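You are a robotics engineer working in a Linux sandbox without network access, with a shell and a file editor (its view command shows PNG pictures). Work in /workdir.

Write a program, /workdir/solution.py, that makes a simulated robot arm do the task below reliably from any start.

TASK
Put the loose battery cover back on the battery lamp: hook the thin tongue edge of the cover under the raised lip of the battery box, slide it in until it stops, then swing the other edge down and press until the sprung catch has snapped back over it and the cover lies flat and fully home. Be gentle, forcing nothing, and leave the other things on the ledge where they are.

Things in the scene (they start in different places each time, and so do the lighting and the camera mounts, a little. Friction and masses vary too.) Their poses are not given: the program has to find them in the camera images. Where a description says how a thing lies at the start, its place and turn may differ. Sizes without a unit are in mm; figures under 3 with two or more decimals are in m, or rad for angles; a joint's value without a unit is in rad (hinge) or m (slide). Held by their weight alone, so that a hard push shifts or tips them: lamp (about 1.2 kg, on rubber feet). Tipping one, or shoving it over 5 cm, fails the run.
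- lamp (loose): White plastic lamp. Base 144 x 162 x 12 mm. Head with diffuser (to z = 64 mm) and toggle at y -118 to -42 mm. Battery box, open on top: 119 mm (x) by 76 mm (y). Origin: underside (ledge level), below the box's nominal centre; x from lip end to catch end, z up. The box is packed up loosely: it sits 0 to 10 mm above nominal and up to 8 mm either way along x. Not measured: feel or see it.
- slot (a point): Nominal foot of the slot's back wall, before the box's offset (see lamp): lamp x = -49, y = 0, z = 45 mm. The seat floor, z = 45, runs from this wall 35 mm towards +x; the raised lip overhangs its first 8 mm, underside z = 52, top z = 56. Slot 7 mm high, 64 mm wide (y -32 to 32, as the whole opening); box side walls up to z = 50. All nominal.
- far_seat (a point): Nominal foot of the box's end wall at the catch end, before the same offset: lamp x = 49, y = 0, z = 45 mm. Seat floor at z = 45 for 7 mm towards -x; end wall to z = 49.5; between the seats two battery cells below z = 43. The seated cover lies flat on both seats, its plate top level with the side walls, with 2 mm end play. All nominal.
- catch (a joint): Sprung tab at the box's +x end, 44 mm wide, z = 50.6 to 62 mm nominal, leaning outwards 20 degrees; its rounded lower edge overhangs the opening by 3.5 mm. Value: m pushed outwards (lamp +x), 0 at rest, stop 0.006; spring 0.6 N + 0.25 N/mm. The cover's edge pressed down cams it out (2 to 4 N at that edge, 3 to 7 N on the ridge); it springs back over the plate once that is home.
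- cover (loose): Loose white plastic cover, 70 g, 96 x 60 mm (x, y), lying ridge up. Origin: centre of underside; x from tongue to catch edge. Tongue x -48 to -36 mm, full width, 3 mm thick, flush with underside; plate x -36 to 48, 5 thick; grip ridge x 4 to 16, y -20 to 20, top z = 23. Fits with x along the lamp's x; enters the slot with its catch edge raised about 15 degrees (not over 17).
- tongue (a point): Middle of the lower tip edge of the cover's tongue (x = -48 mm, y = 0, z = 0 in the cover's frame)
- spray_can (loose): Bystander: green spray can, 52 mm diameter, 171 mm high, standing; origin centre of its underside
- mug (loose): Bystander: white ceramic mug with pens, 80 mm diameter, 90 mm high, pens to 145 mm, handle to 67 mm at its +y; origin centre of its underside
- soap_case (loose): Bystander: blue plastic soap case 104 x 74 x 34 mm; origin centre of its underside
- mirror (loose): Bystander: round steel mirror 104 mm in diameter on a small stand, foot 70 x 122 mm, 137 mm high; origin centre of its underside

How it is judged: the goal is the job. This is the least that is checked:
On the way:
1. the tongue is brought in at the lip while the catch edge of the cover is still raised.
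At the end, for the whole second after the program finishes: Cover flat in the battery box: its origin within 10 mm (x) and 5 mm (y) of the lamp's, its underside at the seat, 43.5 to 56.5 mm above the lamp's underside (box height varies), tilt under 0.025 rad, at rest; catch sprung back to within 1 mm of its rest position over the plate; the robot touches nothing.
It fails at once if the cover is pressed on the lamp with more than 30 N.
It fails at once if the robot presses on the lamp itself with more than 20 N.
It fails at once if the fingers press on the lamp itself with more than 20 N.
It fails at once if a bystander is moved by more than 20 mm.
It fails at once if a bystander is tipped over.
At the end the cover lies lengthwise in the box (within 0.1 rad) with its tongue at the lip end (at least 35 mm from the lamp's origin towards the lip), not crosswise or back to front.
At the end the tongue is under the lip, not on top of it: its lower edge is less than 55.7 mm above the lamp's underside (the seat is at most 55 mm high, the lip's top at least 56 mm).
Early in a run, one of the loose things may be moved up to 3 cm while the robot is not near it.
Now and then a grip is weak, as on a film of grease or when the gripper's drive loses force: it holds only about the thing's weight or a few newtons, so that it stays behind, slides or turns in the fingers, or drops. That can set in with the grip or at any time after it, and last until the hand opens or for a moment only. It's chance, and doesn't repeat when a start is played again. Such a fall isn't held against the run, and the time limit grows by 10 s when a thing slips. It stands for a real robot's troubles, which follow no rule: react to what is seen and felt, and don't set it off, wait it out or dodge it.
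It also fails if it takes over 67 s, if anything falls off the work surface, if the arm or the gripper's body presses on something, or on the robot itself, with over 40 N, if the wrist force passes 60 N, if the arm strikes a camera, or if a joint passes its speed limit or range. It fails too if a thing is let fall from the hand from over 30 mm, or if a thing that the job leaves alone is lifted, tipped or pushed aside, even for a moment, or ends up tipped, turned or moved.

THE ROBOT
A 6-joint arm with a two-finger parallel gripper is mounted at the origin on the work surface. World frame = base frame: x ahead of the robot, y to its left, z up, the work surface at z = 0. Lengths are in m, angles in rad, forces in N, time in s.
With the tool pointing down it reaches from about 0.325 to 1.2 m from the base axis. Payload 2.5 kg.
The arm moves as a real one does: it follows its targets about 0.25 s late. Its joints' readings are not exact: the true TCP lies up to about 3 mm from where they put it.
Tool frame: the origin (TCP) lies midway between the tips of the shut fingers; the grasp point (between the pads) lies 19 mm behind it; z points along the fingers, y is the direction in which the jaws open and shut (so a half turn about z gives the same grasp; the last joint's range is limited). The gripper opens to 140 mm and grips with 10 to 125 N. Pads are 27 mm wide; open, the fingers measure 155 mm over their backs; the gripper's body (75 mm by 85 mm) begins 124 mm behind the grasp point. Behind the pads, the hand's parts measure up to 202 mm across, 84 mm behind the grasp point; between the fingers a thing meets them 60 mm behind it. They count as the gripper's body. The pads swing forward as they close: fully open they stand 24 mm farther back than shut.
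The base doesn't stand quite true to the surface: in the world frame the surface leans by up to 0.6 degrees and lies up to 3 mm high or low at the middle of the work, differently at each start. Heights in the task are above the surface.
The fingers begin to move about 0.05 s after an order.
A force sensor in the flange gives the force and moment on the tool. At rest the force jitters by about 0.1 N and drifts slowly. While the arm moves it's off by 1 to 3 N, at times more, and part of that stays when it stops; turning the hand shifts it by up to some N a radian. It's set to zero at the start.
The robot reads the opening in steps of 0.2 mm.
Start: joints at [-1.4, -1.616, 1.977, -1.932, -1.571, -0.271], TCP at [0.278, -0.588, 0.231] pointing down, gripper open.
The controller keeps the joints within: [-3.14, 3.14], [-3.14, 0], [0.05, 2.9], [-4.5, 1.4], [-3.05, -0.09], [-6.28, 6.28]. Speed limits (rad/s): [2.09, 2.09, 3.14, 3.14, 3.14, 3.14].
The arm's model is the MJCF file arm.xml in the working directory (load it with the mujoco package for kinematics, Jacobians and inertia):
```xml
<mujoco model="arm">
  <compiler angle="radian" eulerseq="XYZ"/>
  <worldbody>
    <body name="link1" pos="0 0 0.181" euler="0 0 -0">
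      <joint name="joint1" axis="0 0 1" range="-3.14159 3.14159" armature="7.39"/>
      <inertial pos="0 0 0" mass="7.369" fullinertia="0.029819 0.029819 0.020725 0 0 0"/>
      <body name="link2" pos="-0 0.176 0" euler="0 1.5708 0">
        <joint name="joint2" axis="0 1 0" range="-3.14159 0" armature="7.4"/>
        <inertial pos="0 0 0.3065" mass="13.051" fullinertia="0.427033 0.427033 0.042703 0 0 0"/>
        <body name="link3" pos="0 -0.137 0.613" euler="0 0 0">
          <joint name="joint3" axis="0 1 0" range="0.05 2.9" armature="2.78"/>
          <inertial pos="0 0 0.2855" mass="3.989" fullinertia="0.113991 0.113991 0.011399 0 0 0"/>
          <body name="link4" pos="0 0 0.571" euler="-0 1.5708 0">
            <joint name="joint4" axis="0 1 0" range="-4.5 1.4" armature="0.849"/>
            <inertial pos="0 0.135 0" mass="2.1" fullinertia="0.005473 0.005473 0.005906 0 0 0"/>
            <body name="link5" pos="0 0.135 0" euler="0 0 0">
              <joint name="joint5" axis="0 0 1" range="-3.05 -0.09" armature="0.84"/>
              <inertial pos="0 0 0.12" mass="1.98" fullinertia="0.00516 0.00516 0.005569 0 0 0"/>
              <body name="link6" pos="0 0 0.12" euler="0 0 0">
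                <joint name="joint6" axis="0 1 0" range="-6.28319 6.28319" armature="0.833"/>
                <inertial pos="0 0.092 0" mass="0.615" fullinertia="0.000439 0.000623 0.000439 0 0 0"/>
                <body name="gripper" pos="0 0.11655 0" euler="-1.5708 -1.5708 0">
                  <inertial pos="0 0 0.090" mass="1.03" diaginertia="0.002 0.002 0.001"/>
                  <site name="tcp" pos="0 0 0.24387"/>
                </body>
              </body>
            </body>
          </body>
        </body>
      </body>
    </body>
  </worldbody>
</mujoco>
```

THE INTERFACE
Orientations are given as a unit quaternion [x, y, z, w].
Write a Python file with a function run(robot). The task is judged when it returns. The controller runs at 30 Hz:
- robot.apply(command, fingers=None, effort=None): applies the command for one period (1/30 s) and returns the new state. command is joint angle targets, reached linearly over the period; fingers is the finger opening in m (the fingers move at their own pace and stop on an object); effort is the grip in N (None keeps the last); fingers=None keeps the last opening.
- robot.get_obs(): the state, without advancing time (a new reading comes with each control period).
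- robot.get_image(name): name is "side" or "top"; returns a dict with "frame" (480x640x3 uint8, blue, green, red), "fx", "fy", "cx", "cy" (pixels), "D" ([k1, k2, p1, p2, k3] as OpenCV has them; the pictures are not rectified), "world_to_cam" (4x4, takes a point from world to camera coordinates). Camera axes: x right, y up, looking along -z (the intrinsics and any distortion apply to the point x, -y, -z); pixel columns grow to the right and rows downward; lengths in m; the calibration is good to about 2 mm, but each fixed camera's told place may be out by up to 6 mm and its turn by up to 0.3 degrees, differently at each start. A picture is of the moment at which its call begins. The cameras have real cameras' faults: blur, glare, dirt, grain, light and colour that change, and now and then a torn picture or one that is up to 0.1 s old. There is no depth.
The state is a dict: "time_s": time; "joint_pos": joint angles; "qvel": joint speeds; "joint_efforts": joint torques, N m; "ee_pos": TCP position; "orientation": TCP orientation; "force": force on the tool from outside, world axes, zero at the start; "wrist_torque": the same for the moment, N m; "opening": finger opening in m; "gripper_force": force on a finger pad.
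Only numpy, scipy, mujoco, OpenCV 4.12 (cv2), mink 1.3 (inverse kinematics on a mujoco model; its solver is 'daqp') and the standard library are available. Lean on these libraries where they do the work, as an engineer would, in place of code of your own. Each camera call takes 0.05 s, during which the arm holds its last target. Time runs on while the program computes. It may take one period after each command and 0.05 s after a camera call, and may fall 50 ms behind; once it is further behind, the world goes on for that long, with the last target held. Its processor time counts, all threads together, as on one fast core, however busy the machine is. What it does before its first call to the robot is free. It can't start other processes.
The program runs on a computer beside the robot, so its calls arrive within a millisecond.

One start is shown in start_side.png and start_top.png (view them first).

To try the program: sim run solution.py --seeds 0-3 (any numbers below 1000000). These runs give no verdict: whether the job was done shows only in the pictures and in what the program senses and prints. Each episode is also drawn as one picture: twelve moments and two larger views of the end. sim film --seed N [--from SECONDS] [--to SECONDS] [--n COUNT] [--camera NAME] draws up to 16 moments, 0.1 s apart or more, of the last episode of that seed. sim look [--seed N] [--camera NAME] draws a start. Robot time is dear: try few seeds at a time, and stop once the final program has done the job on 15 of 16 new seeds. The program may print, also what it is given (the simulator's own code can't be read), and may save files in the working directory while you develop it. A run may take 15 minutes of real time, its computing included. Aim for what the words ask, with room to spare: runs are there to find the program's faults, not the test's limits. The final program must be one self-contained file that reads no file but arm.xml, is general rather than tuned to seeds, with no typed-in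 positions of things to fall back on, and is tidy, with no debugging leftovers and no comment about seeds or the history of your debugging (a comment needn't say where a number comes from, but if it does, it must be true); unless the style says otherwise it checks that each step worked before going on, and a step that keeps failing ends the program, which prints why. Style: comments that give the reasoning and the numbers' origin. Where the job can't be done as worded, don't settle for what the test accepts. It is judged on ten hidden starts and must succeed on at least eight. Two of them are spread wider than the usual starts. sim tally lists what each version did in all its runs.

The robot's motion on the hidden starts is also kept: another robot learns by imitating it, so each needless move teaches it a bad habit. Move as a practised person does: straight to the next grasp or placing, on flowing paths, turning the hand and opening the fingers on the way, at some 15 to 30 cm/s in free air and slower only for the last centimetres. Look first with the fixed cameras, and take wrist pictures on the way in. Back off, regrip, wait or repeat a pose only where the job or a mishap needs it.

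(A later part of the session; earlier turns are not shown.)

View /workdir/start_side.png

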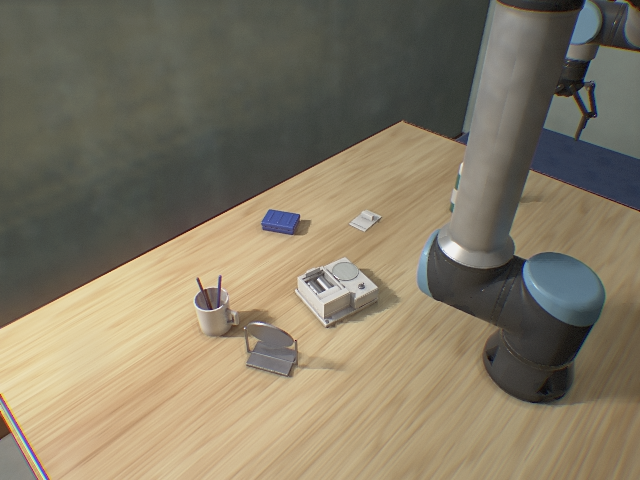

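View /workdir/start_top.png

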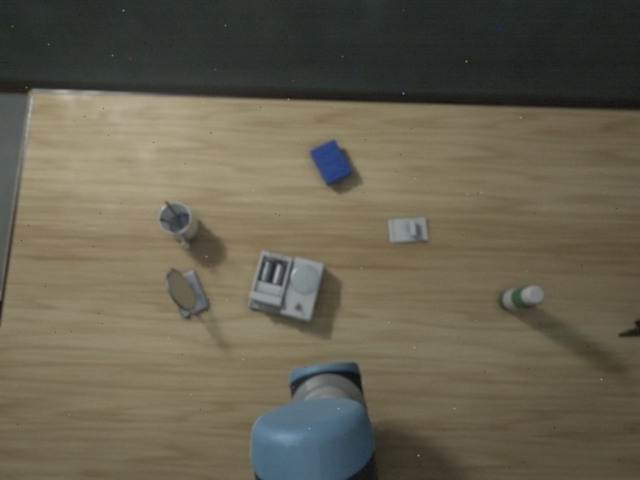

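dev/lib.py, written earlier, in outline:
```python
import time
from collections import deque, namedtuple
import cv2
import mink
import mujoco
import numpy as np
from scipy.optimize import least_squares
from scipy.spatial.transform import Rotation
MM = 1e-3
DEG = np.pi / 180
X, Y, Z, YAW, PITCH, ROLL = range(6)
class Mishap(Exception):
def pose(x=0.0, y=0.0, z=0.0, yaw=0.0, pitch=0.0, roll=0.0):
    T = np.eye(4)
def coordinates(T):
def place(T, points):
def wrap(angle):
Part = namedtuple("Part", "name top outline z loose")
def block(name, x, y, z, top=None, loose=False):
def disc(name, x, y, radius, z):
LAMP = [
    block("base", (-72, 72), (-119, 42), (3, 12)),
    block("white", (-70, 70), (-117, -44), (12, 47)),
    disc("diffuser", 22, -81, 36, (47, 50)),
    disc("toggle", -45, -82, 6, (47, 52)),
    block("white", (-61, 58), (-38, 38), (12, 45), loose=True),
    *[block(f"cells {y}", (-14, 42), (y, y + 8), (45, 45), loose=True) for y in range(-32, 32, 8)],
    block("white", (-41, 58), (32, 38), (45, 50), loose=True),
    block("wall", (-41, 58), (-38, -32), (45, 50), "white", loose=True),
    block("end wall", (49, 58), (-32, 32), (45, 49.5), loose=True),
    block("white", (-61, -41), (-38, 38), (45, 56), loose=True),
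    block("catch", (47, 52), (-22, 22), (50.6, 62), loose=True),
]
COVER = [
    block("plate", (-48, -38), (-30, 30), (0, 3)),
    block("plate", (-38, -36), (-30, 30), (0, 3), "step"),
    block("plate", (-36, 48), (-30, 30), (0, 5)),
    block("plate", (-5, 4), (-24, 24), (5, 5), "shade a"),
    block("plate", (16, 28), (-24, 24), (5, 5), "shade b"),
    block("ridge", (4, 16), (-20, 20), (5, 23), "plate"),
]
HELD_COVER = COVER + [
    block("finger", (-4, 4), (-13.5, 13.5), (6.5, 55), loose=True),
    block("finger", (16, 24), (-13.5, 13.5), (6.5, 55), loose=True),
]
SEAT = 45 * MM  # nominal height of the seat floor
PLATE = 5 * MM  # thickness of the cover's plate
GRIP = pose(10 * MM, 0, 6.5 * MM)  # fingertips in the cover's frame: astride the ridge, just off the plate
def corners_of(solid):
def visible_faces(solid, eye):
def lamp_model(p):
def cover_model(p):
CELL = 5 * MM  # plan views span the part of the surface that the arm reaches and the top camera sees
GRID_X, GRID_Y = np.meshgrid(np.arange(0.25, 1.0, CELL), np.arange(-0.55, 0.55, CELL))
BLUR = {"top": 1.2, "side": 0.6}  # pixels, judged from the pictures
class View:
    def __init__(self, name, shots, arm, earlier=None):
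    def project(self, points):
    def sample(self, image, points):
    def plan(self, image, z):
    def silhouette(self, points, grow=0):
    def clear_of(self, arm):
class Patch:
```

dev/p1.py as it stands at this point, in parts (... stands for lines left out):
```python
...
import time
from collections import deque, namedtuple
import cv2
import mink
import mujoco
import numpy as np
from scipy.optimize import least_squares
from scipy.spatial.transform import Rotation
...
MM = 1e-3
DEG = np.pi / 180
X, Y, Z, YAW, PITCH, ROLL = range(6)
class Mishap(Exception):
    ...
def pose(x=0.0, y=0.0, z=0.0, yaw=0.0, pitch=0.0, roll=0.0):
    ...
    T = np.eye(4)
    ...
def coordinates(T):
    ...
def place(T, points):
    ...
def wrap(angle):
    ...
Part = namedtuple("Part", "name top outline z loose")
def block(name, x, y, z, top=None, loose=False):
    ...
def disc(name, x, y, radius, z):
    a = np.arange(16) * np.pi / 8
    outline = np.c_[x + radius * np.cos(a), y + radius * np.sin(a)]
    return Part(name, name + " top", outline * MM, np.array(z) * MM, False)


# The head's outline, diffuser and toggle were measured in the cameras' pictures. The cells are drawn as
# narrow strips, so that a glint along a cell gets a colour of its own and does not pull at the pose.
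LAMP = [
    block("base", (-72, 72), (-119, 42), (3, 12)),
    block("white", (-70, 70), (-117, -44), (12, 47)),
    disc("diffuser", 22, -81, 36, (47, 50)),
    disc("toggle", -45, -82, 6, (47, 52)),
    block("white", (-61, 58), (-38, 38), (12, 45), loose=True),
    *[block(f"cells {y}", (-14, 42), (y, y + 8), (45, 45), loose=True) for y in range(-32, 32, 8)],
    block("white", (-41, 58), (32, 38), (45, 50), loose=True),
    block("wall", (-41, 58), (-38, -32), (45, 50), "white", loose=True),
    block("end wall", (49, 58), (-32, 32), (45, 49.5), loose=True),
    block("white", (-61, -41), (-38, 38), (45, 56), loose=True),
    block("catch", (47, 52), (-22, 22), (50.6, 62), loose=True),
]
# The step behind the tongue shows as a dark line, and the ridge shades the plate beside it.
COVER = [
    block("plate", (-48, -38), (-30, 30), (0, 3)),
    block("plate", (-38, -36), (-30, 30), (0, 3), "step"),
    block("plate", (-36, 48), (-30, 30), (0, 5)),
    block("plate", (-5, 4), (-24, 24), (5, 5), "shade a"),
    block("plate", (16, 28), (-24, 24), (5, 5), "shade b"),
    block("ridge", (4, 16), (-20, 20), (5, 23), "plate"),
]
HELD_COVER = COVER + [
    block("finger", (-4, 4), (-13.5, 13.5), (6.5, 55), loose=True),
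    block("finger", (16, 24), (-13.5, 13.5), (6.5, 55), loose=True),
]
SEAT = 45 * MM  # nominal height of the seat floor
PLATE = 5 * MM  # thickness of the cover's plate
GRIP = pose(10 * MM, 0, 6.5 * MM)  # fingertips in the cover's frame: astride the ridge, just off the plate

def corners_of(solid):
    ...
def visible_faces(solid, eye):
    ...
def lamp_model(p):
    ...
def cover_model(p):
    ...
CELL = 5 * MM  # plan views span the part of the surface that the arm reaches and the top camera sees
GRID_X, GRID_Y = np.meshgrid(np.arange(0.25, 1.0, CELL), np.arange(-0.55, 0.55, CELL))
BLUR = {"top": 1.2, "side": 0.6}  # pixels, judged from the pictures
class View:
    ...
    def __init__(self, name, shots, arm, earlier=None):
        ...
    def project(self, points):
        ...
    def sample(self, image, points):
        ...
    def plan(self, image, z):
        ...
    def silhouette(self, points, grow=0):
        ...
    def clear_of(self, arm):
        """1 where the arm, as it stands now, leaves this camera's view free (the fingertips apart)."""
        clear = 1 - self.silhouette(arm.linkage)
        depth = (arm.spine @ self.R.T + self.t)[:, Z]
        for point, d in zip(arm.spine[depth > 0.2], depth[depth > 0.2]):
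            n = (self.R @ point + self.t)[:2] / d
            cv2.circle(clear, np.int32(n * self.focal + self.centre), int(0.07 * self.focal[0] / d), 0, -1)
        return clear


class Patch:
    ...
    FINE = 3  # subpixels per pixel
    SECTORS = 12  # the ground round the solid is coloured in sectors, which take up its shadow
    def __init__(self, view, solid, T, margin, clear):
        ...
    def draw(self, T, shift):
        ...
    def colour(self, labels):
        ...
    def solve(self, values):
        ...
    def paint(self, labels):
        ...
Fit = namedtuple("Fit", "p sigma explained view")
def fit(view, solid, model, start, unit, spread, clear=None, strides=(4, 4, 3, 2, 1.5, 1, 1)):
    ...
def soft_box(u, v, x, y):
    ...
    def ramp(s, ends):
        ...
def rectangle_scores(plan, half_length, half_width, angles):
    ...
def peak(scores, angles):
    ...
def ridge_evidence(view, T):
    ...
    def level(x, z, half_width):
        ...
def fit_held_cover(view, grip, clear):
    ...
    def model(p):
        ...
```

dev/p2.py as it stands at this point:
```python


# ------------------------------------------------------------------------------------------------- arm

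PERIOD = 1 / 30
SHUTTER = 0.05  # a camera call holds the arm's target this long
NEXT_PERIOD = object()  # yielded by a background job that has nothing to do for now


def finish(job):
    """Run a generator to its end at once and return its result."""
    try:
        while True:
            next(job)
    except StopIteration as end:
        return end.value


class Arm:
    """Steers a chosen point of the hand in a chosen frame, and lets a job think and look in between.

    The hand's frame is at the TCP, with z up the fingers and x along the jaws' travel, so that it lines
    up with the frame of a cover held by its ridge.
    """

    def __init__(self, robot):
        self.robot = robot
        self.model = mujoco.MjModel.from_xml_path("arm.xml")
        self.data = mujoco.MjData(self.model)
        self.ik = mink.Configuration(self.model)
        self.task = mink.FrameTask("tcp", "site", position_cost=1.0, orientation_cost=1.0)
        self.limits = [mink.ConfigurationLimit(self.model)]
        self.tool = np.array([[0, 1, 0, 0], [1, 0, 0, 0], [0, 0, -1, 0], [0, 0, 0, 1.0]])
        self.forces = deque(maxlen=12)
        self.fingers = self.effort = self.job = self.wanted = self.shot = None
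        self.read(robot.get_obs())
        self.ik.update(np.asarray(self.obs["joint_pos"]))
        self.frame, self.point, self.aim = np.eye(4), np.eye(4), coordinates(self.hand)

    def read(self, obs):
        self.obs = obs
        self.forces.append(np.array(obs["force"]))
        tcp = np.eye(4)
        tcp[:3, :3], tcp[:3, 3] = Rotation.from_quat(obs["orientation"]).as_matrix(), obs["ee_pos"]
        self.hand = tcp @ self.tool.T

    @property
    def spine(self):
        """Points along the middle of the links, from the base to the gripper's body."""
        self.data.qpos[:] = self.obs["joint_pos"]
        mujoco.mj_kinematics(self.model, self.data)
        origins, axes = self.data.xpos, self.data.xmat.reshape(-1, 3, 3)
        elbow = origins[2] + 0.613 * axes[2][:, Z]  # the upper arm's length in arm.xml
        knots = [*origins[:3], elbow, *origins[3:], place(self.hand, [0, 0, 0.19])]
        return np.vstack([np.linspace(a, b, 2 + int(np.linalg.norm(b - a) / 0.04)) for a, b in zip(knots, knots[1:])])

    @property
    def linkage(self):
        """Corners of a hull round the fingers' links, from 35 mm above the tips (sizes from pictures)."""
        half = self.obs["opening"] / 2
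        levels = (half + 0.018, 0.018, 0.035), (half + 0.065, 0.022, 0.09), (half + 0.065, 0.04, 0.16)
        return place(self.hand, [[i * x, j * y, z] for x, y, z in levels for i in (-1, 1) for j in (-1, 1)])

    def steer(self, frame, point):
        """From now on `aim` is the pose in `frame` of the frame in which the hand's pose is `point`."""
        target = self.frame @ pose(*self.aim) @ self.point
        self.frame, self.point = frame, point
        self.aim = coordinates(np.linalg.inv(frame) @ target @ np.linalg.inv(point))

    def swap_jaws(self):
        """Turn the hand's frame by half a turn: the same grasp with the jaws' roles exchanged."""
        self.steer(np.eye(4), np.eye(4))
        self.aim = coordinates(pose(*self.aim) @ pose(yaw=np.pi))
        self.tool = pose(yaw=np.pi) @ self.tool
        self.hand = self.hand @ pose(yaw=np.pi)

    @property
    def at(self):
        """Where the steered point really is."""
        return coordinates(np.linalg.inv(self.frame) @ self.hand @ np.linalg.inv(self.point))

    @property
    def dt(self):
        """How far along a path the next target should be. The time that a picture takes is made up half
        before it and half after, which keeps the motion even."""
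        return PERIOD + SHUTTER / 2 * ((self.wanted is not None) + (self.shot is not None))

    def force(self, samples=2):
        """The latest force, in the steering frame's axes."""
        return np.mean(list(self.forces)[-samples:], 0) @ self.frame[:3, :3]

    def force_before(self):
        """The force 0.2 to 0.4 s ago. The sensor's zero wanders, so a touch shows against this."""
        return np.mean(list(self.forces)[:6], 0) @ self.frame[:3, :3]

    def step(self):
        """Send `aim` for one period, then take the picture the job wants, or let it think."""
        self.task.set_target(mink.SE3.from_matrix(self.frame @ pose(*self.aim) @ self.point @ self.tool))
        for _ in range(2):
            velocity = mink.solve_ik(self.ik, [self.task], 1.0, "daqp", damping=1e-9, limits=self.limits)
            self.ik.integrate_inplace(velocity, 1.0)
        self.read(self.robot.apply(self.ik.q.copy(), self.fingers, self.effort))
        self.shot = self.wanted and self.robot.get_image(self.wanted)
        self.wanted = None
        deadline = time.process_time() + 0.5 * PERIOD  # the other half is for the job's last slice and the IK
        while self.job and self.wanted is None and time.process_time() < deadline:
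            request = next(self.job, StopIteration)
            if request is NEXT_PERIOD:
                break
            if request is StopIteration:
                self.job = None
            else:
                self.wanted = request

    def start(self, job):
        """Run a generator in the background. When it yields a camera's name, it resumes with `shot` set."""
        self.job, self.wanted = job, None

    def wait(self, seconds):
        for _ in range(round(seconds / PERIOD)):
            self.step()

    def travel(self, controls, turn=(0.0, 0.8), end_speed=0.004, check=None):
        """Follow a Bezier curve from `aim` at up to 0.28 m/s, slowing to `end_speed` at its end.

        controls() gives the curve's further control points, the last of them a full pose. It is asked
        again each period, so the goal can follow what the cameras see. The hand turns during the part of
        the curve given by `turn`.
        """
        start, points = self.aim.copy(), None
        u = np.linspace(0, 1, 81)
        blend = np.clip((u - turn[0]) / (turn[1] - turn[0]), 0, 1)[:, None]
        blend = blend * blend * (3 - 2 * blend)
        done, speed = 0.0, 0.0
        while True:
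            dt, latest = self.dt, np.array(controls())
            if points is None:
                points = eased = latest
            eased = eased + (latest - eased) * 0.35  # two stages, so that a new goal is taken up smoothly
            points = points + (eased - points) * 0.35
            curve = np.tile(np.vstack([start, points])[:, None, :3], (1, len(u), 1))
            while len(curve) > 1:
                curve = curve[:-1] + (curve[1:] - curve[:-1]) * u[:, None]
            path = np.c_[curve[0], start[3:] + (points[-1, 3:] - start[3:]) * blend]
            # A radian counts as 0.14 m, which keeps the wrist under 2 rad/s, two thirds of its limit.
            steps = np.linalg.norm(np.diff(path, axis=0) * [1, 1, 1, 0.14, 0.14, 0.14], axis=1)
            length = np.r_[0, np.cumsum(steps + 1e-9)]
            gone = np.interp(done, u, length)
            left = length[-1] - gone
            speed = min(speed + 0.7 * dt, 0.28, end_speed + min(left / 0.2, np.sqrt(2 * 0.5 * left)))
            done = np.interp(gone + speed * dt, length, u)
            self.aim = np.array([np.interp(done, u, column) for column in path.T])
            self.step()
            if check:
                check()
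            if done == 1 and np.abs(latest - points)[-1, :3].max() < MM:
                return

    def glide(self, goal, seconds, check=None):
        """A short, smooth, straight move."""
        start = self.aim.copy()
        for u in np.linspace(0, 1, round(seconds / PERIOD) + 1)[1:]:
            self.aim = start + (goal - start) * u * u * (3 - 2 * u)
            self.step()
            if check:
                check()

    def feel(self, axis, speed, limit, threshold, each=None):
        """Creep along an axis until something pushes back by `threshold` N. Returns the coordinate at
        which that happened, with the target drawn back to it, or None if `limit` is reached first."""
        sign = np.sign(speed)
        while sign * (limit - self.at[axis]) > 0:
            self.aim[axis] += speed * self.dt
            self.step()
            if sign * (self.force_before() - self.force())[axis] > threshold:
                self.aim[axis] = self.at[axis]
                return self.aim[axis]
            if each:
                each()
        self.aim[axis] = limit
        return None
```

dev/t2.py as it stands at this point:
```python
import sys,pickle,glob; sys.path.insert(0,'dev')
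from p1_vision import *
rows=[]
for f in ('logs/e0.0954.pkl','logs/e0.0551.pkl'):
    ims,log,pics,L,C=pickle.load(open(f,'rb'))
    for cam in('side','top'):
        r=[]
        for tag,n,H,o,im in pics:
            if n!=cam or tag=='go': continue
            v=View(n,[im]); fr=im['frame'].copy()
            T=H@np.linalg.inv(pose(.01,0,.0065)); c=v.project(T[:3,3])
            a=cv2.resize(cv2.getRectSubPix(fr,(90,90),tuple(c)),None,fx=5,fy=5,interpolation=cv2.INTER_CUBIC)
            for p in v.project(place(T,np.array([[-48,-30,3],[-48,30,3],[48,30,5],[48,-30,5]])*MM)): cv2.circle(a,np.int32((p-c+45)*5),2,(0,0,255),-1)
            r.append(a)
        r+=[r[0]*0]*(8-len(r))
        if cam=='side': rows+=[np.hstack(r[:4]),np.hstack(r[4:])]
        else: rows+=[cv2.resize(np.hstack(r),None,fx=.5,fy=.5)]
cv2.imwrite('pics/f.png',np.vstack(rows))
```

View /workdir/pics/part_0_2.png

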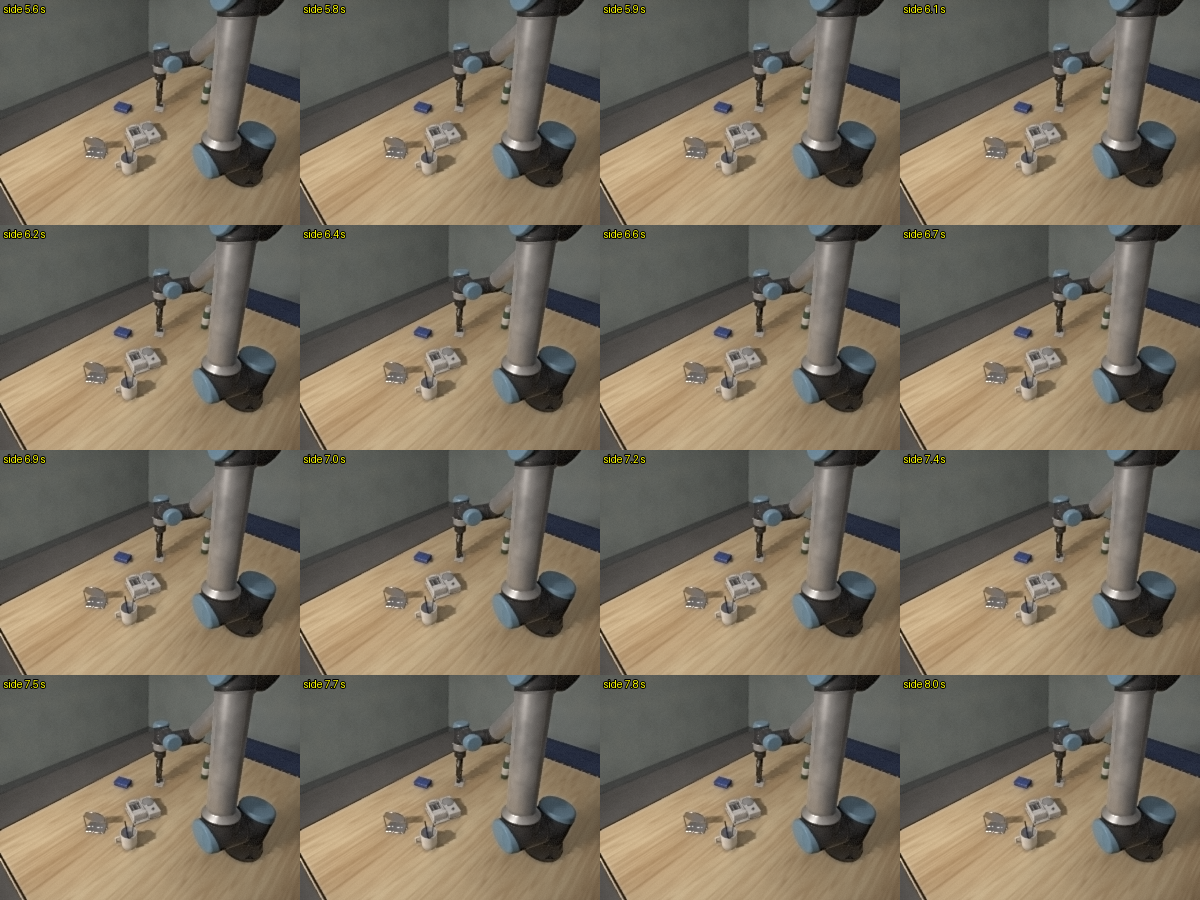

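```bash
cd /workdir; python - <<'E'
s=open('dev/p1.py').read()
s=s.replace('''    block("finger", (-4, 4), (-13.5, 13.5), (6.5, 55), loose=True),
    block("finger", (16, 24), (-13.5, 13.5), (6.5, 55), loose=True),''','''    block("finger", (-4, 4), (-12, 12), (6.5, 60), loose=True),
    block("finger", (16, 24), (-12, 12), (6.5, 60), loose=True),''')
s=s.replace('''        depth = (arm.spine @ self.R.T + self.t)[:, Z]
        for point, d in zip(arm.spine[depth > 0.2], depth[depth > 0.2]):
            n = (self.R @ point + self.t)[:2] / d
            cv2.circle(clear, np.int32(n * self.focal + self.centre), int(0.07 * self.focal[0] / d), 0, -1)
''','''        for point in arm.spine:
            c = self.R @ point + self.t
            radius = 0.11 if point[Z] < 0.25 and np.hypot(*point[:2]) < 0.25 else 0.07  # the shoulder is thicker
            if c[Z] > 0.2:
                centre = np.int32(c[:2] / c[Z] * self.focal + self.centre)
                cv2.circle(clear, centre, int(radius * self.focal[0] / c[Z]), 0, -1)
''')
open('dev/p1.py','w').write(s)
s=open('dev/p2.py').read()
s=s.replace("from 35 mm above","from 45 mm above").replace("(half + 0.018, 0.018, 0.035), (half + 0.065, 0.022, 0.09), (half + 0.065, 0.04, 0.16)","(half + 0.016, 0.016, 0.045), (half + 0.045, 0.02, 0.09), (half + 0.06, 0.035, 0.16)")
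open('dev/p2.py','w').write(s)
E
cat > dev/p3.py <<'E'


# ----------------------------------------------------------------------------------------------- scene

LAMP_UNIT = np.array([MM, MM, 0.7 * DEG, MM, MM])
COVER_UNIT = np.array([MM, MM, 1.5 * DEG])


class Thing:
    """The lamp or the cover: how each camera first saw it, and how it has moved since (x, y, yaw)."""

    def __init__(self, solid, model, unit, fits):
        self.solid, self.model, self.unit = solid, model, unit
        self.fits = {found.view.name: found for found in fits}
        self.corners = corners_of(solid)
        self.moved, self.moved_weight = np.zeros(3), np.zeros(3)
        weights = [1 / (found.sigma[2] ** 2 + (0.3 * DEG) ** 2) for found in fits]  # a camera's turn errs too
        self.yaw = np.average([found.p[2] for found in fits], weights=weights)

    def landmark(self, found):
        """The point that stands for the thing: the middle of the box's seat, or of the cover."""
        T, shift = self.model(found.p)
        return place(T, shift(np.array([[0, 0, SEAT if self.solid is LAMP else PLATE]])))[0]

    def outline(self, view, grow):
        p = self.fits.get(view.name, next(iter(self.fits.values()))).p
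        return view.silhouette(place(self.model(np.r_[p[:3] + self.moved, p[3:]])[0], self.corners), grow)

    def best_camera(self, arm):
        """The side camera, which is the sharper, unless the arm hides much more of the thing from it."""
        share = {name: found.view.clear_of(arm)[self.outline(found.view, 2) > 0].mean()
                 for name, found in self.fits.items()}
        name = max(share, key=lambda name: share[name] + 0.3 * (name == "side"))
        return name if share[name] > 0.5 else None

    def follow(self, view, clear):
        """See whether the thing has been moved: slide its first picture over the new one, then refit."""
        first, reach = self.fits[view.name], 17  # 3 cm is up to 15 pixels
        patch = first.view.silhouette(place(self.model(first.p)[0], self.corners), 3) & first.view.clear
        rows, columns = (index[::1 + patch.sum() // 700] for index in np.nonzero(patch))

        def around(image):
            padded = cv2.copyMakeBorder(image, *[reach] * 4, cv2.BORDER_REPLICATE)
            return np.lib.stride_tricks.sliding_window_view(padded, (2 * reach + 1,) * 2)[rows, columns]

        misfit = (np.abs(around(view.bright) - first.view.bright[rows, columns, None, None])
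                  + np.abs(around(view.white) - first.view.white[rows, columns, None, None]))
        yield
        seen = around(clear)
        cost = ((np.minimum(misfit, 0.6) * seen).sum(0) + 10) / (seen.sum(0) + 10)
        slide = np.array(np.unravel_index(cost.argmin(), cost.shape))[::-1] - reach
        if not slide.any() and not self.moved.any():
            return
        uv = view.project(self.landmark(first) + np.array([[0, 0, 0], [MM, 0, 0], [0, MM, 0]]))
        start = first.p.copy()
        start[:3] += [*np.linalg.solve((uv[1:] - uv[0]).T, slide) * MM, self.moved[2]]
        spread = [6, 6, 12, 0.1, 0.1][:len(start)]
        found = yield from fit(view, self.solid, self.model, start, self.unit, spread, clear)
        if found is None or found.explained < first.explained - 0.2:
            return
        moved, weight = (found.p - first.p)[:3], 1 / found.sigma[:3] ** 2
        print('   follow', view.name, slide, np.round(moved / [MM, MM, DEG], 1), round(float(found.explained), 2), round(float(first.explained), 2))  #DBG
        if np.any(np.abs(moved - self.moved) > 3 * self.unit[:3] + 2 * found.sigma[:3]):
            self.moved, self.moved_weight = moved, weight
        elif self.moved.any():
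            self.moved_weight = self.moved_weight + weight
            self.moved = self.moved + (moved - self.moved) * weight / self.moved_weight


def find_lamp(views):
    """The lamp is the big white rectangle seen from above; its dark cells tell which way it is turned."""
    top, angles = views["top"], np.arange(0, 180, 6) * DEG
    middle, score = peak((yield from rectangle_scores(top.plan(top.white, 0.04), 71, 80, angles)), angles)
    if score < 0.6:
        raise Mishap("the lamp is not to be seen")
    u, v = np.meshgrid(np.arange(-60, 61, 4.0), np.arange(-112, 37, 4.0))
    pattern = -soft_box(u, v, (-14, 42), (-32, 32)) - 0.4 * (np.hypot(u - 22, v + 81) < 36)
    points = np.dstack([u, v, np.full_like(u, 48)]) * MM
    turns = [pose(*middle[:2], 0, middle[2] + k * np.pi / 2) @ pose(y=39 * MM) for k in range(4)]
    matt = [cv2.morphologyEx(view.bright, cv2.MORPH_OPEN, np.ones((5, 5), np.uint8)) for view in views.values()]
    T = max(turns, key=lambda T: sum(np.corrcoef(view.sample(image, place(T, points)).ravel(), pattern.ravel())[0, 1]
                                     for view, image in zip(views.values(), matt)))
    start = np.r_[coordinates(T)[[X, Y, YAW]], 0, 5 * MM]
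    # The box's place along x shows best from above, and its height only from the side.
    above = yield from fit(top, LAMP, lamp_model, start, LAMP_UNIT, [9, 9, 9, 5, 1])
    if above is None:
        raise Mishap("the lamp is hidden")
    aside = yield from fit(views["side"], LAMP, lamp_model, above.p, LAMP_UNIT, [9, 9, 3, 2, 3],
                           strides=(5, 5, 4, 3, 2, 1.5, 1, 1))
    return Thing(LAMP, lamp_model, LAMP_UNIT, [above] + [aside] * bool(aside and aside.explained > 0.5))


def find_cover(views, lamp, near=None):
    """The cover is the small white rectangle lying on the surface, in every camera that can see there."""
    angles = np.arange(0, 180, 12) * DEG
    total, cameras = 0.0, 0.0
    for view in views.values():
        scores = yield from rectangle_scores(view.plan(view.white, PLATE), 48, 30, angles)
        not_blue = cv2.blur(view.plan(view.red, PLATE), (9, 9)) > 0.6  # the soap case is about the same size
        free = view.plan(np.float32(view.clear & (1 - lamp.outline(view, 0))), PLATE)
        visible = cv2.blur(free, (13, 13)) > 0.7
        total, cameras = total + scores * not_blue * visible, cameras + visible
    scores = total / (cameras + 0.1)
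    if near is not None:
        scores *= near
    best = None
    for _ in range(3):  # the mirror's foot can look much the same, but it has no ridge
        start, score = peak(scores, angles)
        scores[:, np.hypot(GRID_X - start[0], GRID_Y - start[1]) < 0.06] = 0
        if score < 0.5 or (best and score < best[0] - 0.2):
            break
        ways = []
        for turn in (0, np.pi):
            fits = []
            for view in views.values():
                found = yield from fit(view, COVER, cover_model, start + [0, 0, turn], COVER_UNIT, [9, 9, 9],
                                       strides=(4, 3, 2, 1, 1))
                fits += [found] * bool(found and found.explained > 0.5)
            if fits:
                ways.append((np.mean([ridge_evidence(f.view, cover_model(f.p)[0]) for f in fits]), fits))
        if ways:
            evidence, fits = max(ways, key=lambda way: way[0])
            print('   cover', np.round(start / [MM, MM, DEG]), round(float(score), 2), [round(float(w[0]), 2) for w in ways], [round(float(f.explained), 2) for f in fits])  #DBG
            merit = score + np.clip(evidence, -0.2, 0.2)
            if best is None or merit > best[0]:
                best = merit, fits
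    return best and Thing(COVER, cover_model, COVER_UNIT, best[1])


class Scene:
    """Where the box and the cover are, in the arm's own reckoning, from all that has been seen and felt."""

    def __init__(self, arm):
        self.arm = arm
        self.touches = []  # points of the surface that the fingers have felt
        self.held = []  # sightings of the cover in the hand: (hand pose, pixel, Fit)
        self.sightings = []  # those of earlier grips: (point, pixel)
        self.grip = GRIP
        self.views = {name: View(name, [arm.robot.get_image(name) for _ in range(3)], arm) for name in BLUR}
        self.lamp = finish(find_lamp(self.views))
        self.cover = finish(find_cover(self.views, self.lamp))
        if self.cover is None:
            raise Mishap("the cover is not to be seen")
        self.solve()

    @property
    def box(self):
        """Frame of the battery box: the lamp's axes, with its origin in the middle of the seat."""
        return pose(*self.box_at + [*self.lamp.moved[:2], 0], self.lamp.yaw + self.lamp.moved[2])

    @property
    def cover_pose(self):
        return pose(*self.cover_at + [*self.cover.moved[:2], 0], self.cover.yaw + self.cover.moved[2])

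    def solve(self):
        """Least squares over the cameras' errors, the surface's height and lean, and the things' places.

        Seeing the cover in the hand ties the side camera to the arm. The unknowns are scaled by their
        standard deviations, a little over half the limits that the task gives.
        """
        things = self.lamp, self.cover
        guess = [np.mean([thing.landmark(found) for found in thing.fits.values()], 0) for thing in things]
        rise = np.clip(self.lamp.fits["side"].p[4], MM, 9 * MM) if "side" in self.lamp.fits else 5 * MM
        middle = (guess[0] + guess[1])[:2] / 2
        seen = [(k, name, found.view.project(thing.landmark(found)))
                for k, thing in enumerate(things) for name, found in thing.fits.items()]
        in_hand = self.sightings + [((hand @ np.linalg.inv(self.grip))[:3, 3], pixel) for hand, pixel, _ in self.held]

        def surface(e, xy):
            return e[12] * 2 * MM + (xy - middle) @ e[13:15] * 0.3 * DEG

        def places(e):
            xy = np.array(guess)[:, :2] + e[16:].reshape(2, 2) * MM
            return np.c_[xy, surface(e, xy) + [SEAT + rise + e[15] * 2.5 * MM, PLATE]]

        def project(e, name, points):
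            view, error = self.views[name], e[:6] if name == "top" else e[6:12]
            skew = np.cross(np.eye(3), error[3:] * 0.17 * DEG)
            return view.project(points + error[:3] * 3.5 * MM + (points - view.eye) @ skew)

        def residuals(e):
            at = places(e)
            parts = [e[:16]] + [(project(e, name, at[k]) - pixel) / 0.5 for k, name, pixel in seen]
            parts += [[(surface(e, point[:2]) - point[Z]) / MM for point in self.touches]]
            if in_hand:  # pictures of one grip share their errors, so more of them add little
                points, pixels = map(np.array, zip(*in_hand))
                parts += [(project(e, "side", points) - pixels).ravel() / (0.4 * np.sqrt(len(in_hand)))]
            return np.concatenate(parts)

        self.box_at, plate = places(least_squares(residuals, np.zeros(20), method="lm", max_nfev=45).x)
        self.cover_at = plate - [0, 0, PLATE]

    def look(self, name):
        yield name
        return View(name, [self.arm.shot], self.arm, self.views[name])

    def pause(self, seconds):
        for _ in range(round(seconds / PERIOD)):
            yield NEXT_PERIOD

    def watch_cover(self):
        """On the way to the cover: look whether it has been moved, until the fingers are almost there."""
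        while self.arm.hand[Z, 3] > self.cover_at[Z] + 0.07:
            name = np.linalg.norm(self.arm.hand[:3, 3] - self.cover_at) < 0.4 and self.cover.best_camera(self.arm)
            if name:
                view = yield from self.look(name)
                yield from self.cover.follow(view, view.clear)
            yield from self.pause(0.3 if name else 0.1)

    def watch_lamp(self, view=None):
        """One look at whether the lamp has been moved; `view` is used if it is of the right camera."""
        name = self.lamp.best_camera(self.arm)
        if name:
            if view is None or view.name != name:
                view = yield from self.look(name)
            held = place(view.hand @ np.linalg.inv(self.grip), corners_of(HELD_COVER))
            yield from self.lamp.follow(view, view.clear & (1 - view.silhouette(held, 4)))

    def new_grip(self):
        self.sightings += [((hand @ np.linalg.inv(self.grip))[:3, 3], pixel) for hand, pixel, _ in self.held]
        self.held, self.grip = [], GRIP

    def watch_carry(self):
        """While carrying: see how the cover sits in the fingers, and keep an eye on the lamp."""
        while True:
            view = yield from self.look("side")
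            # White on white, the cover's edges are lost against the lamp, so that part is left out.
            inside = view.silhouette(place(view.hand @ np.linalg.inv(self.grip), self.cover.corners), -3)
            clear = view.clear & (inside | (1 - self.lamp.outline(view, 2)))
            found, T = yield from fit_held_cover(view, self.grip, clear)
            if found: print('   held %.1f' % self.arm.obs['time_s'], np.round(found.p / [MM, MM, MM, MM, DEG], 1), np.round(found.sigma / [MM, MM, MM, MM, DEG], 1), round(float(found.explained), 2))  #DBG
            if found and found.explained > 0.7:
                # A stale picture shows the moving hand behind its place; it still shows the grip.
                if not self.held or np.linalg.norm(found.p[:2] - self.held[0][2].p[:2]) < 5 * MM:
                    self.held.append((view.hand, view.project(T[:3, 3]), found))
                    offsets, weights = zip(*[(f.p[2], 1 / f.sigma[2] ** 2) for _, _, f in self.held])
                    self.grip = GRIP @ pose(y=np.average(offsets, weights=weights))
                    yield NEXT_PERIOD
                    self.solve()
            yield from self.watch_lamp(view)
            yield from self.pause(0.2)


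# ------------------------------------------------------------------------------------------------- job

OPEN = 56 * MM  # 22 mm to spare on each side of the ridge, with the fingertips still over the plate
SWING = 2.5 * MM  # how far the tips come forward in closing from OPEN
SQUEEZE = 40.0
CORNER = pose(-48 * MM, -30 * MM)  # the tongue's lower corner on the -y side, in the cover's frame
# The corner lands in the middle of the bare seat floor (x -41 to -14), 7 mm from the wall. The cover's
# roll keeps its other side over the far wall (5 mm high) for up to 15 mm more.
LANDING = np.array([-29 * MM, -25 * MM, 6 * MM, 0, 14.5 * DEG, 7 * DEG])


class Job:
    def __init__(self, robot):
        self.arm = Arm(robot)
        self.scene = Scene(self.arm)
        self.zero = np.zeros(3)

    def check_free(self):
        if np.linalg.norm(self.arm.force() - self.arm.force_before()) > 12:
            raise Mishap("the hand ran into something")

    def check_grip(self):
        if not 7 * MM < self.arm.obs["opening"] < 14 * MM:
            raise Mishap("the cover is not in the fingers")

    def pick(self):
        arm, scene = self.arm, self.scene
        arm.steer(np.eye(4), np.eye(4))
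        scene.new_grip()
        # Of the two equal grasps, take the one that leaves the last joint near the middle of its range.
        sweep = np.arctan2(*scene.cover_at[1::-1]) - np.arctan2(*arm.aim[1::-1])
        turn = sweep + arm.obs["joint_pos"][5]
        if abs(wrap(coordinates(scene.cover_pose)[YAW] - arm.aim[YAW] - turn)) > np.pi / 2:
            arm.swap_jaws()
        heading, cruise = arm.aim[YAW] + turn, arm.aim[Z]

        def controls():  # level until close by, which passes over the tall bystanders, then down
            goal = coordinates(scene.cover_pose @ pose(GRIP[X, 3], 0, PLATE - SWING + 5 * MM))
            goal[YAW] = heading + wrap(goal[YAW] - heading)
            return [np.r_[goal[:2], z, goal[3:]] for z in (cruise, 0.7 * cruise, goal[Z])]

        arm.fingers, arm.effort = OPEN, SQUEEZE
        arm.start(scene.watch_cover())
        arm.travel(controls, end_speed=0.006, check=self.check_free)
        expected = scene.cover_at[Z] + PLATE - SWING
        touch = arm.feel(Z, -0.006, expected - 9 * MM, 1.2)
        print('   touch', touch and round((touch - expected) / MM, 1), touch)  #DBG
        if touch is None:
            raise Mishap("the fingers did not find the cover's plate")
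        arm.aim[Z] = touch + SWING + GRIP[Z, 3] - PLATE
        arm.start(scene.watch_lamp())
        arm.wait(0.15)
        arm.fingers = 0.0
        arm.wait(0.4)
        self.check_grip()
        scene.touches.append(np.r_[arm.at[:2], touch + SWING - PLATE])

    def carry(self):
        arm, scene = self.arm, self.scene
        start = arm.aim.copy()
        heading = start[YAW] + wrap(coordinates(scene.box)[YAW] - start[YAW])
        high = start[Z] + 0.13

        def controls():
            goal = coordinates(scene.box @ pose(*LANDING) @ np.linalg.inv(CORNER) @ scene.grip)
            goal[YAW] = heading + wrap(goal[YAW] - heading)
            over = [np.r_[p[:2], high, p[3:]] for p in (start, start, goal, goal)]
            return over + [goal]

        def check():
            self.check_free()
            self.check_grip()

        arm.start(scene.watch_carry())
        arm.travel(controls, turn=(0.1, 0.85), end_speed=0.009, check=check)
        arm.start(None)
        arm.steer(scene.box, np.linalg.inv(CORNER) @ scene.grip)

    def hook(self):
        """Set the low corner on the seat, find the side wall, level the tongue and slide it to the stop."""
        arm = self.arm
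        floor = arm.feel(Z, -0.009, -10 * MM, 1.2, self.check_grip)
        print('   floor', floor and round(floor / MM, 1), np.round(self.scene.lamp.fits['side'].p[3:] / MM, 1))  #DBG
        if floor is None:
            raise Mishap("the tongue did not find the seat")
        self.zero = arm.force_before()
        floor += 0.4 * MM
        arm.aim[Z] = floor + 1.2 * MM
        arm.wait(0.2)
        arm.forces.extend([arm.frame[:3, :3] @ self.zero] * 12)
        wall = arm.feel(Y, -0.009, -42 * MM, 1.4, self.check_grip)
        print('   wall', wall and round(wall / MM, 1))  #DBG
        if wall is None:
            raise Mishap("the tongue did not find the side wall")
        arm.aim[Y] = wall + 2.1 * MM
        level = arm.aim.copy()
        level[[X, Z, ROLL]] = level[X] - 3 * MM, floor + 0.7 * MM, 0
        arm.glide(level, 0.6, self.check_grip)
        stop = arm.feel(X, -0.012, -58 * MM, 2.0, self.check_grip)
        print('   stop', stop and round(stop / MM, 1))  #DBG
        if stop is None:
            raise Mishap("the tongue did not find the back of the slot")
        return floor

    def swing_down(self, floor):
        arm = self.arm
        self.zero = arm.force_before()
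        start = arm.aim.copy()
        for u in np.linspace(0, 1, 45):
            push = arm.force() - self.zero
            arm.aim[PITCH] = start[PITCH] + (-0.5 * DEG - start[PITCH]) * np.sin(u * np.pi / 2) ** 1.5
            arm.aim[:2] += (push[:2] - [1.0, 0]) * 0.4 * MM * PERIOD
            arm.aim[Z] = max(floor, arm.aim[Z] + (push[Z] - 8) * 0.4 * MM * PERIOD)
            arm.step()
            self.check_grip()
        while (arm.force() - self.zero)[Z] < 8 and arm.aim[Z] > floor - 4 * MM:
            arm.aim[Z] -= 0.002 * PERIOD
            arm.step()
        arm.wait(0.1)
        print('   home', np.round((arm.hand[Z, 3] - arm.frame[Z, 3] - GRIP[Z, 3] - floor) / MM, 1), np.round(arm.at / [MM, MM, MM, DEG, DEG, DEG], 1), np.round(arm.force() - self.zero, 1))  #DBG

    def let_go(self):
        arm = self.arm
        arm.steer(np.eye(4), np.eye(4))
        arm.aim[Z] += 1 * MM
        arm.fingers = 0.03
        arm.wait(0.2)
        arm.glide(arm.aim + [0, 0, 0.06, 0, 0, 0], 0.6)
        arm.wait(0.2)


def run(robot):
    try:
        job = Job(robot)
        job.pick()
        job.carry()
        job.swing_down(job.hook())
        job.let_go()
    except Mishap as why:
        print("Stopped:", why)
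E
cat > dev/tail.py <<'E'


import pickle as _p, sys as _s
class _Rec:
    def __init__(s,r): s.r=r; s.log=[]; s.ims=[]; s.arm=None
    def get_obs(s): return s.r.get_obs()
    def apply(s,q,f=None,e=None):
        o=s.r.apply(q,f,e); fr=_s._getframe(1); a=fr.f_locals.get('self'); names=[]
        while fr and len(names)<5: names.append(fr.f_code.co_name); fr=fr.f_back
        s.log.append((names[1:],np.array(q),o,a.aim.copy(),a.frame,a.point,a.tool)); return o
    def get_image(s,n):
        o=s.r.get_obs(); im=s.r.get_image(n); s.ims.append((n,o,im,s.log[-1][-1] if s.log else None)); return im
_run=run
def run(robot):
    r=_Rec(robot)
    try: _run(r)
    finally:
        for n in('side','top'): r.get_image(n)
        k='%.4f'%r.ims[0][2]['world_to_cam'][0,3]; print('log',k)
        _p.dump((r.log,r.ims),open(f'logs/r{k}.pkl','wb'))
E
cat > dev/mk.sh <<'E'
cd /workdir; cat dev/p1.py dev/p2.py dev/p3.py > dev/lib.py; cat dev/lib.py dev/tail.py > dev/try.py; grep -v '#DBG' dev/lib.py > solution.py
E
cat > dev/tr.py <<'E'
import sys,pickle; sys.path.insert(0,'dev')
from lib import *
np.set_printoptions(precision=1,suppress=True,linewidth=200,floatmode='fixed')
log,ims=pickle.load(open(f'logs/r{sys.argv[1]}.pkl','rb')); t0,t1,st=float(sys.argv[2]),float(sys.argv[3]),int(sys.argv[4])
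U=[MM]*3+[DEG]*3
for names,q,o,aim,F,P,tool in log[::st]:
    if t0<=o['time_s']<=t1:
        T=np.eye(4); T[:3,:3]=Rotation.from_quat(o['orientation']).as_matrix(); T[:3,3]=o['ee_pos']
        at=coordinates(np.linalg.inv(F)@T@tool.T@np.linalg.inv(P))
        print('%.2f'%o['time_s'],'/'.join(n[:6] for n in names[:2]),(aim/U)[:3],at/U,o['force']@F[:3,:3],np.round(o['wrist_torque']@F[:3,:3]*100).astype(int),'%.1f %.0f'%(o['opening']*1e3,o['gripper_force']))
E
cat > dev/end.py <<'E'
import sys,pickle; sys.path.insert(0,'dev')
from lib import *
r=[]
for k in sys.argv[1:]:
    log,ims=pickle.load(open(f'logs/r{k}.pkl','rb')); im=ims[-2][2]; W=im['world_to_cam']
    F=[l[4] for l in log if l[4][2,3]!=0]; P=F[-1][:3,3] if F else log[-1][2]['ee_pos']
    c=W[:3,:3]@P+W[:3,3]; uv=(im['cx']+im['fx']*c[0]/-c[2],im['cy']+im['fy']*c[1]/c[2])
    a=cv2.getRectSubPix(im['frame'],(76,76),uv).astype(float); a=(a/np.percentile(a,99.5)*240).clip(0,255).astype(np.uint8)
    a=cv2.resize(a,None,fx=6,fy=6,interpolation=cv2.INTER_CUBIC); cv2.putText(a,k,(5,20),0,.7,(0,0,255),2); r.append(a)
r+=[r[0]*0]*(-len(r)%4)
cv2.imwrite('pics/f.png',np.vstack([np.hstack(r[i:i+4]) for i in range(0,len(r),4)]))
E
sh dev/mk.sh; sim run dev/try.py --seeds 2-3
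```

```text
seed 2: ran (17.05 s, 0.28 s of it while the program computed)
  peaks (forces smoothed over 0.04 s; joint_speed as a share of its limit): {'wrist_N': 14.06, 'joint_speed': 0.31}
  printed:
       cover [635. -95. 120.] 0.87 [-0.02, 0.27] [0.95, 0.96]
       touch -1.3 0.0007803173161925712
       follow side [-10   4] [ 9.8 27.   0.1] 0.83 0.83
       held 6.1 [-8.7 -2.1  6.1  2.6 -0.1] [0.9 1.2 1.1 1.4 1.4] 0.92
       follow side [-10   4] [ 9.8 27.   0. ] 0.83 0.83
       held 6.7 [-8.8 -2.6  7.   2.7 -0.5] [0.6 0.9 0.9 1.4 1.6] 0.9
       follow side [-10   4] [ 9.8 27.1 -0. ] 0.82 0.83
       held 7.3 [-8.4 -1.6  6.5  1.1 -0.9] [0.6 0.8 0.7 0.9 1.4] 0.86
       follow side [-10   4] [ 9.8 27.1  0. ] 0.82 0.83
       held 7.8 [-7.6 -3.5  6.5  3.  -1.6] [0.6 0.8 0.8 1.3 1.4] 0.89
       follow side [-10   4] [ 9.5 27.3 -0.2] 0.81 0.83
       floor 0.0 [4.4 4.9]
       wall -32.7
       stop -52.6
       home 0.4 [-52.4 -30.4   0.9   0.   -0.1   0. ] [-2.5 -1.5 13.9]
    log 0.0954
seed 3: ran (16.83 s, 0.25 s of it while the program computed)
  peaks (forces smoothed over 0.04 s; joint_speed as a share of its limit): {'wrist_N': 16.85, 'joint_speed': 0.37}
  printed:
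       cover [595.  85.  12.] 0.89 [0.42, 0.02] [0.95, 0.95]
       touch -1.9 0.0004401014670168228
       held 6.5 [ 0.3 -2.3 -4.3 -0.5  2.2] [0.6 1.  1.2 1.3 1. ] 0.86
       held 7.0 [ 1.3  0.1 -3.1  2.1 -1.2] [0.6 1.1 1.1 1.4 1.1] 0.9
       held 7.5 [ 0.2 -3.2 -3.3  0.  -0.6] [0.8 1.3 1.4 1.4 1.2] 0.89
       held 7.9 [ 1.9 -4.  -4.6  0.1 -0.7] [1.2 1.5 2.1 2.  2.2] 0.89
       floor -2.3 [-4.9  2.9]
       wall -31.6
       stop -50.6
       home 0.6 [-50.4 -29.7  -1.3   0.    0.   -0. ] [-2.7  2.2 15.2]
    log 0.0551
seed 2 drawn, picture: /workdir/pics/film_16_2.png
seed 3 drawn, picture: /workdir/pics/film_16_3.png
2 run
```

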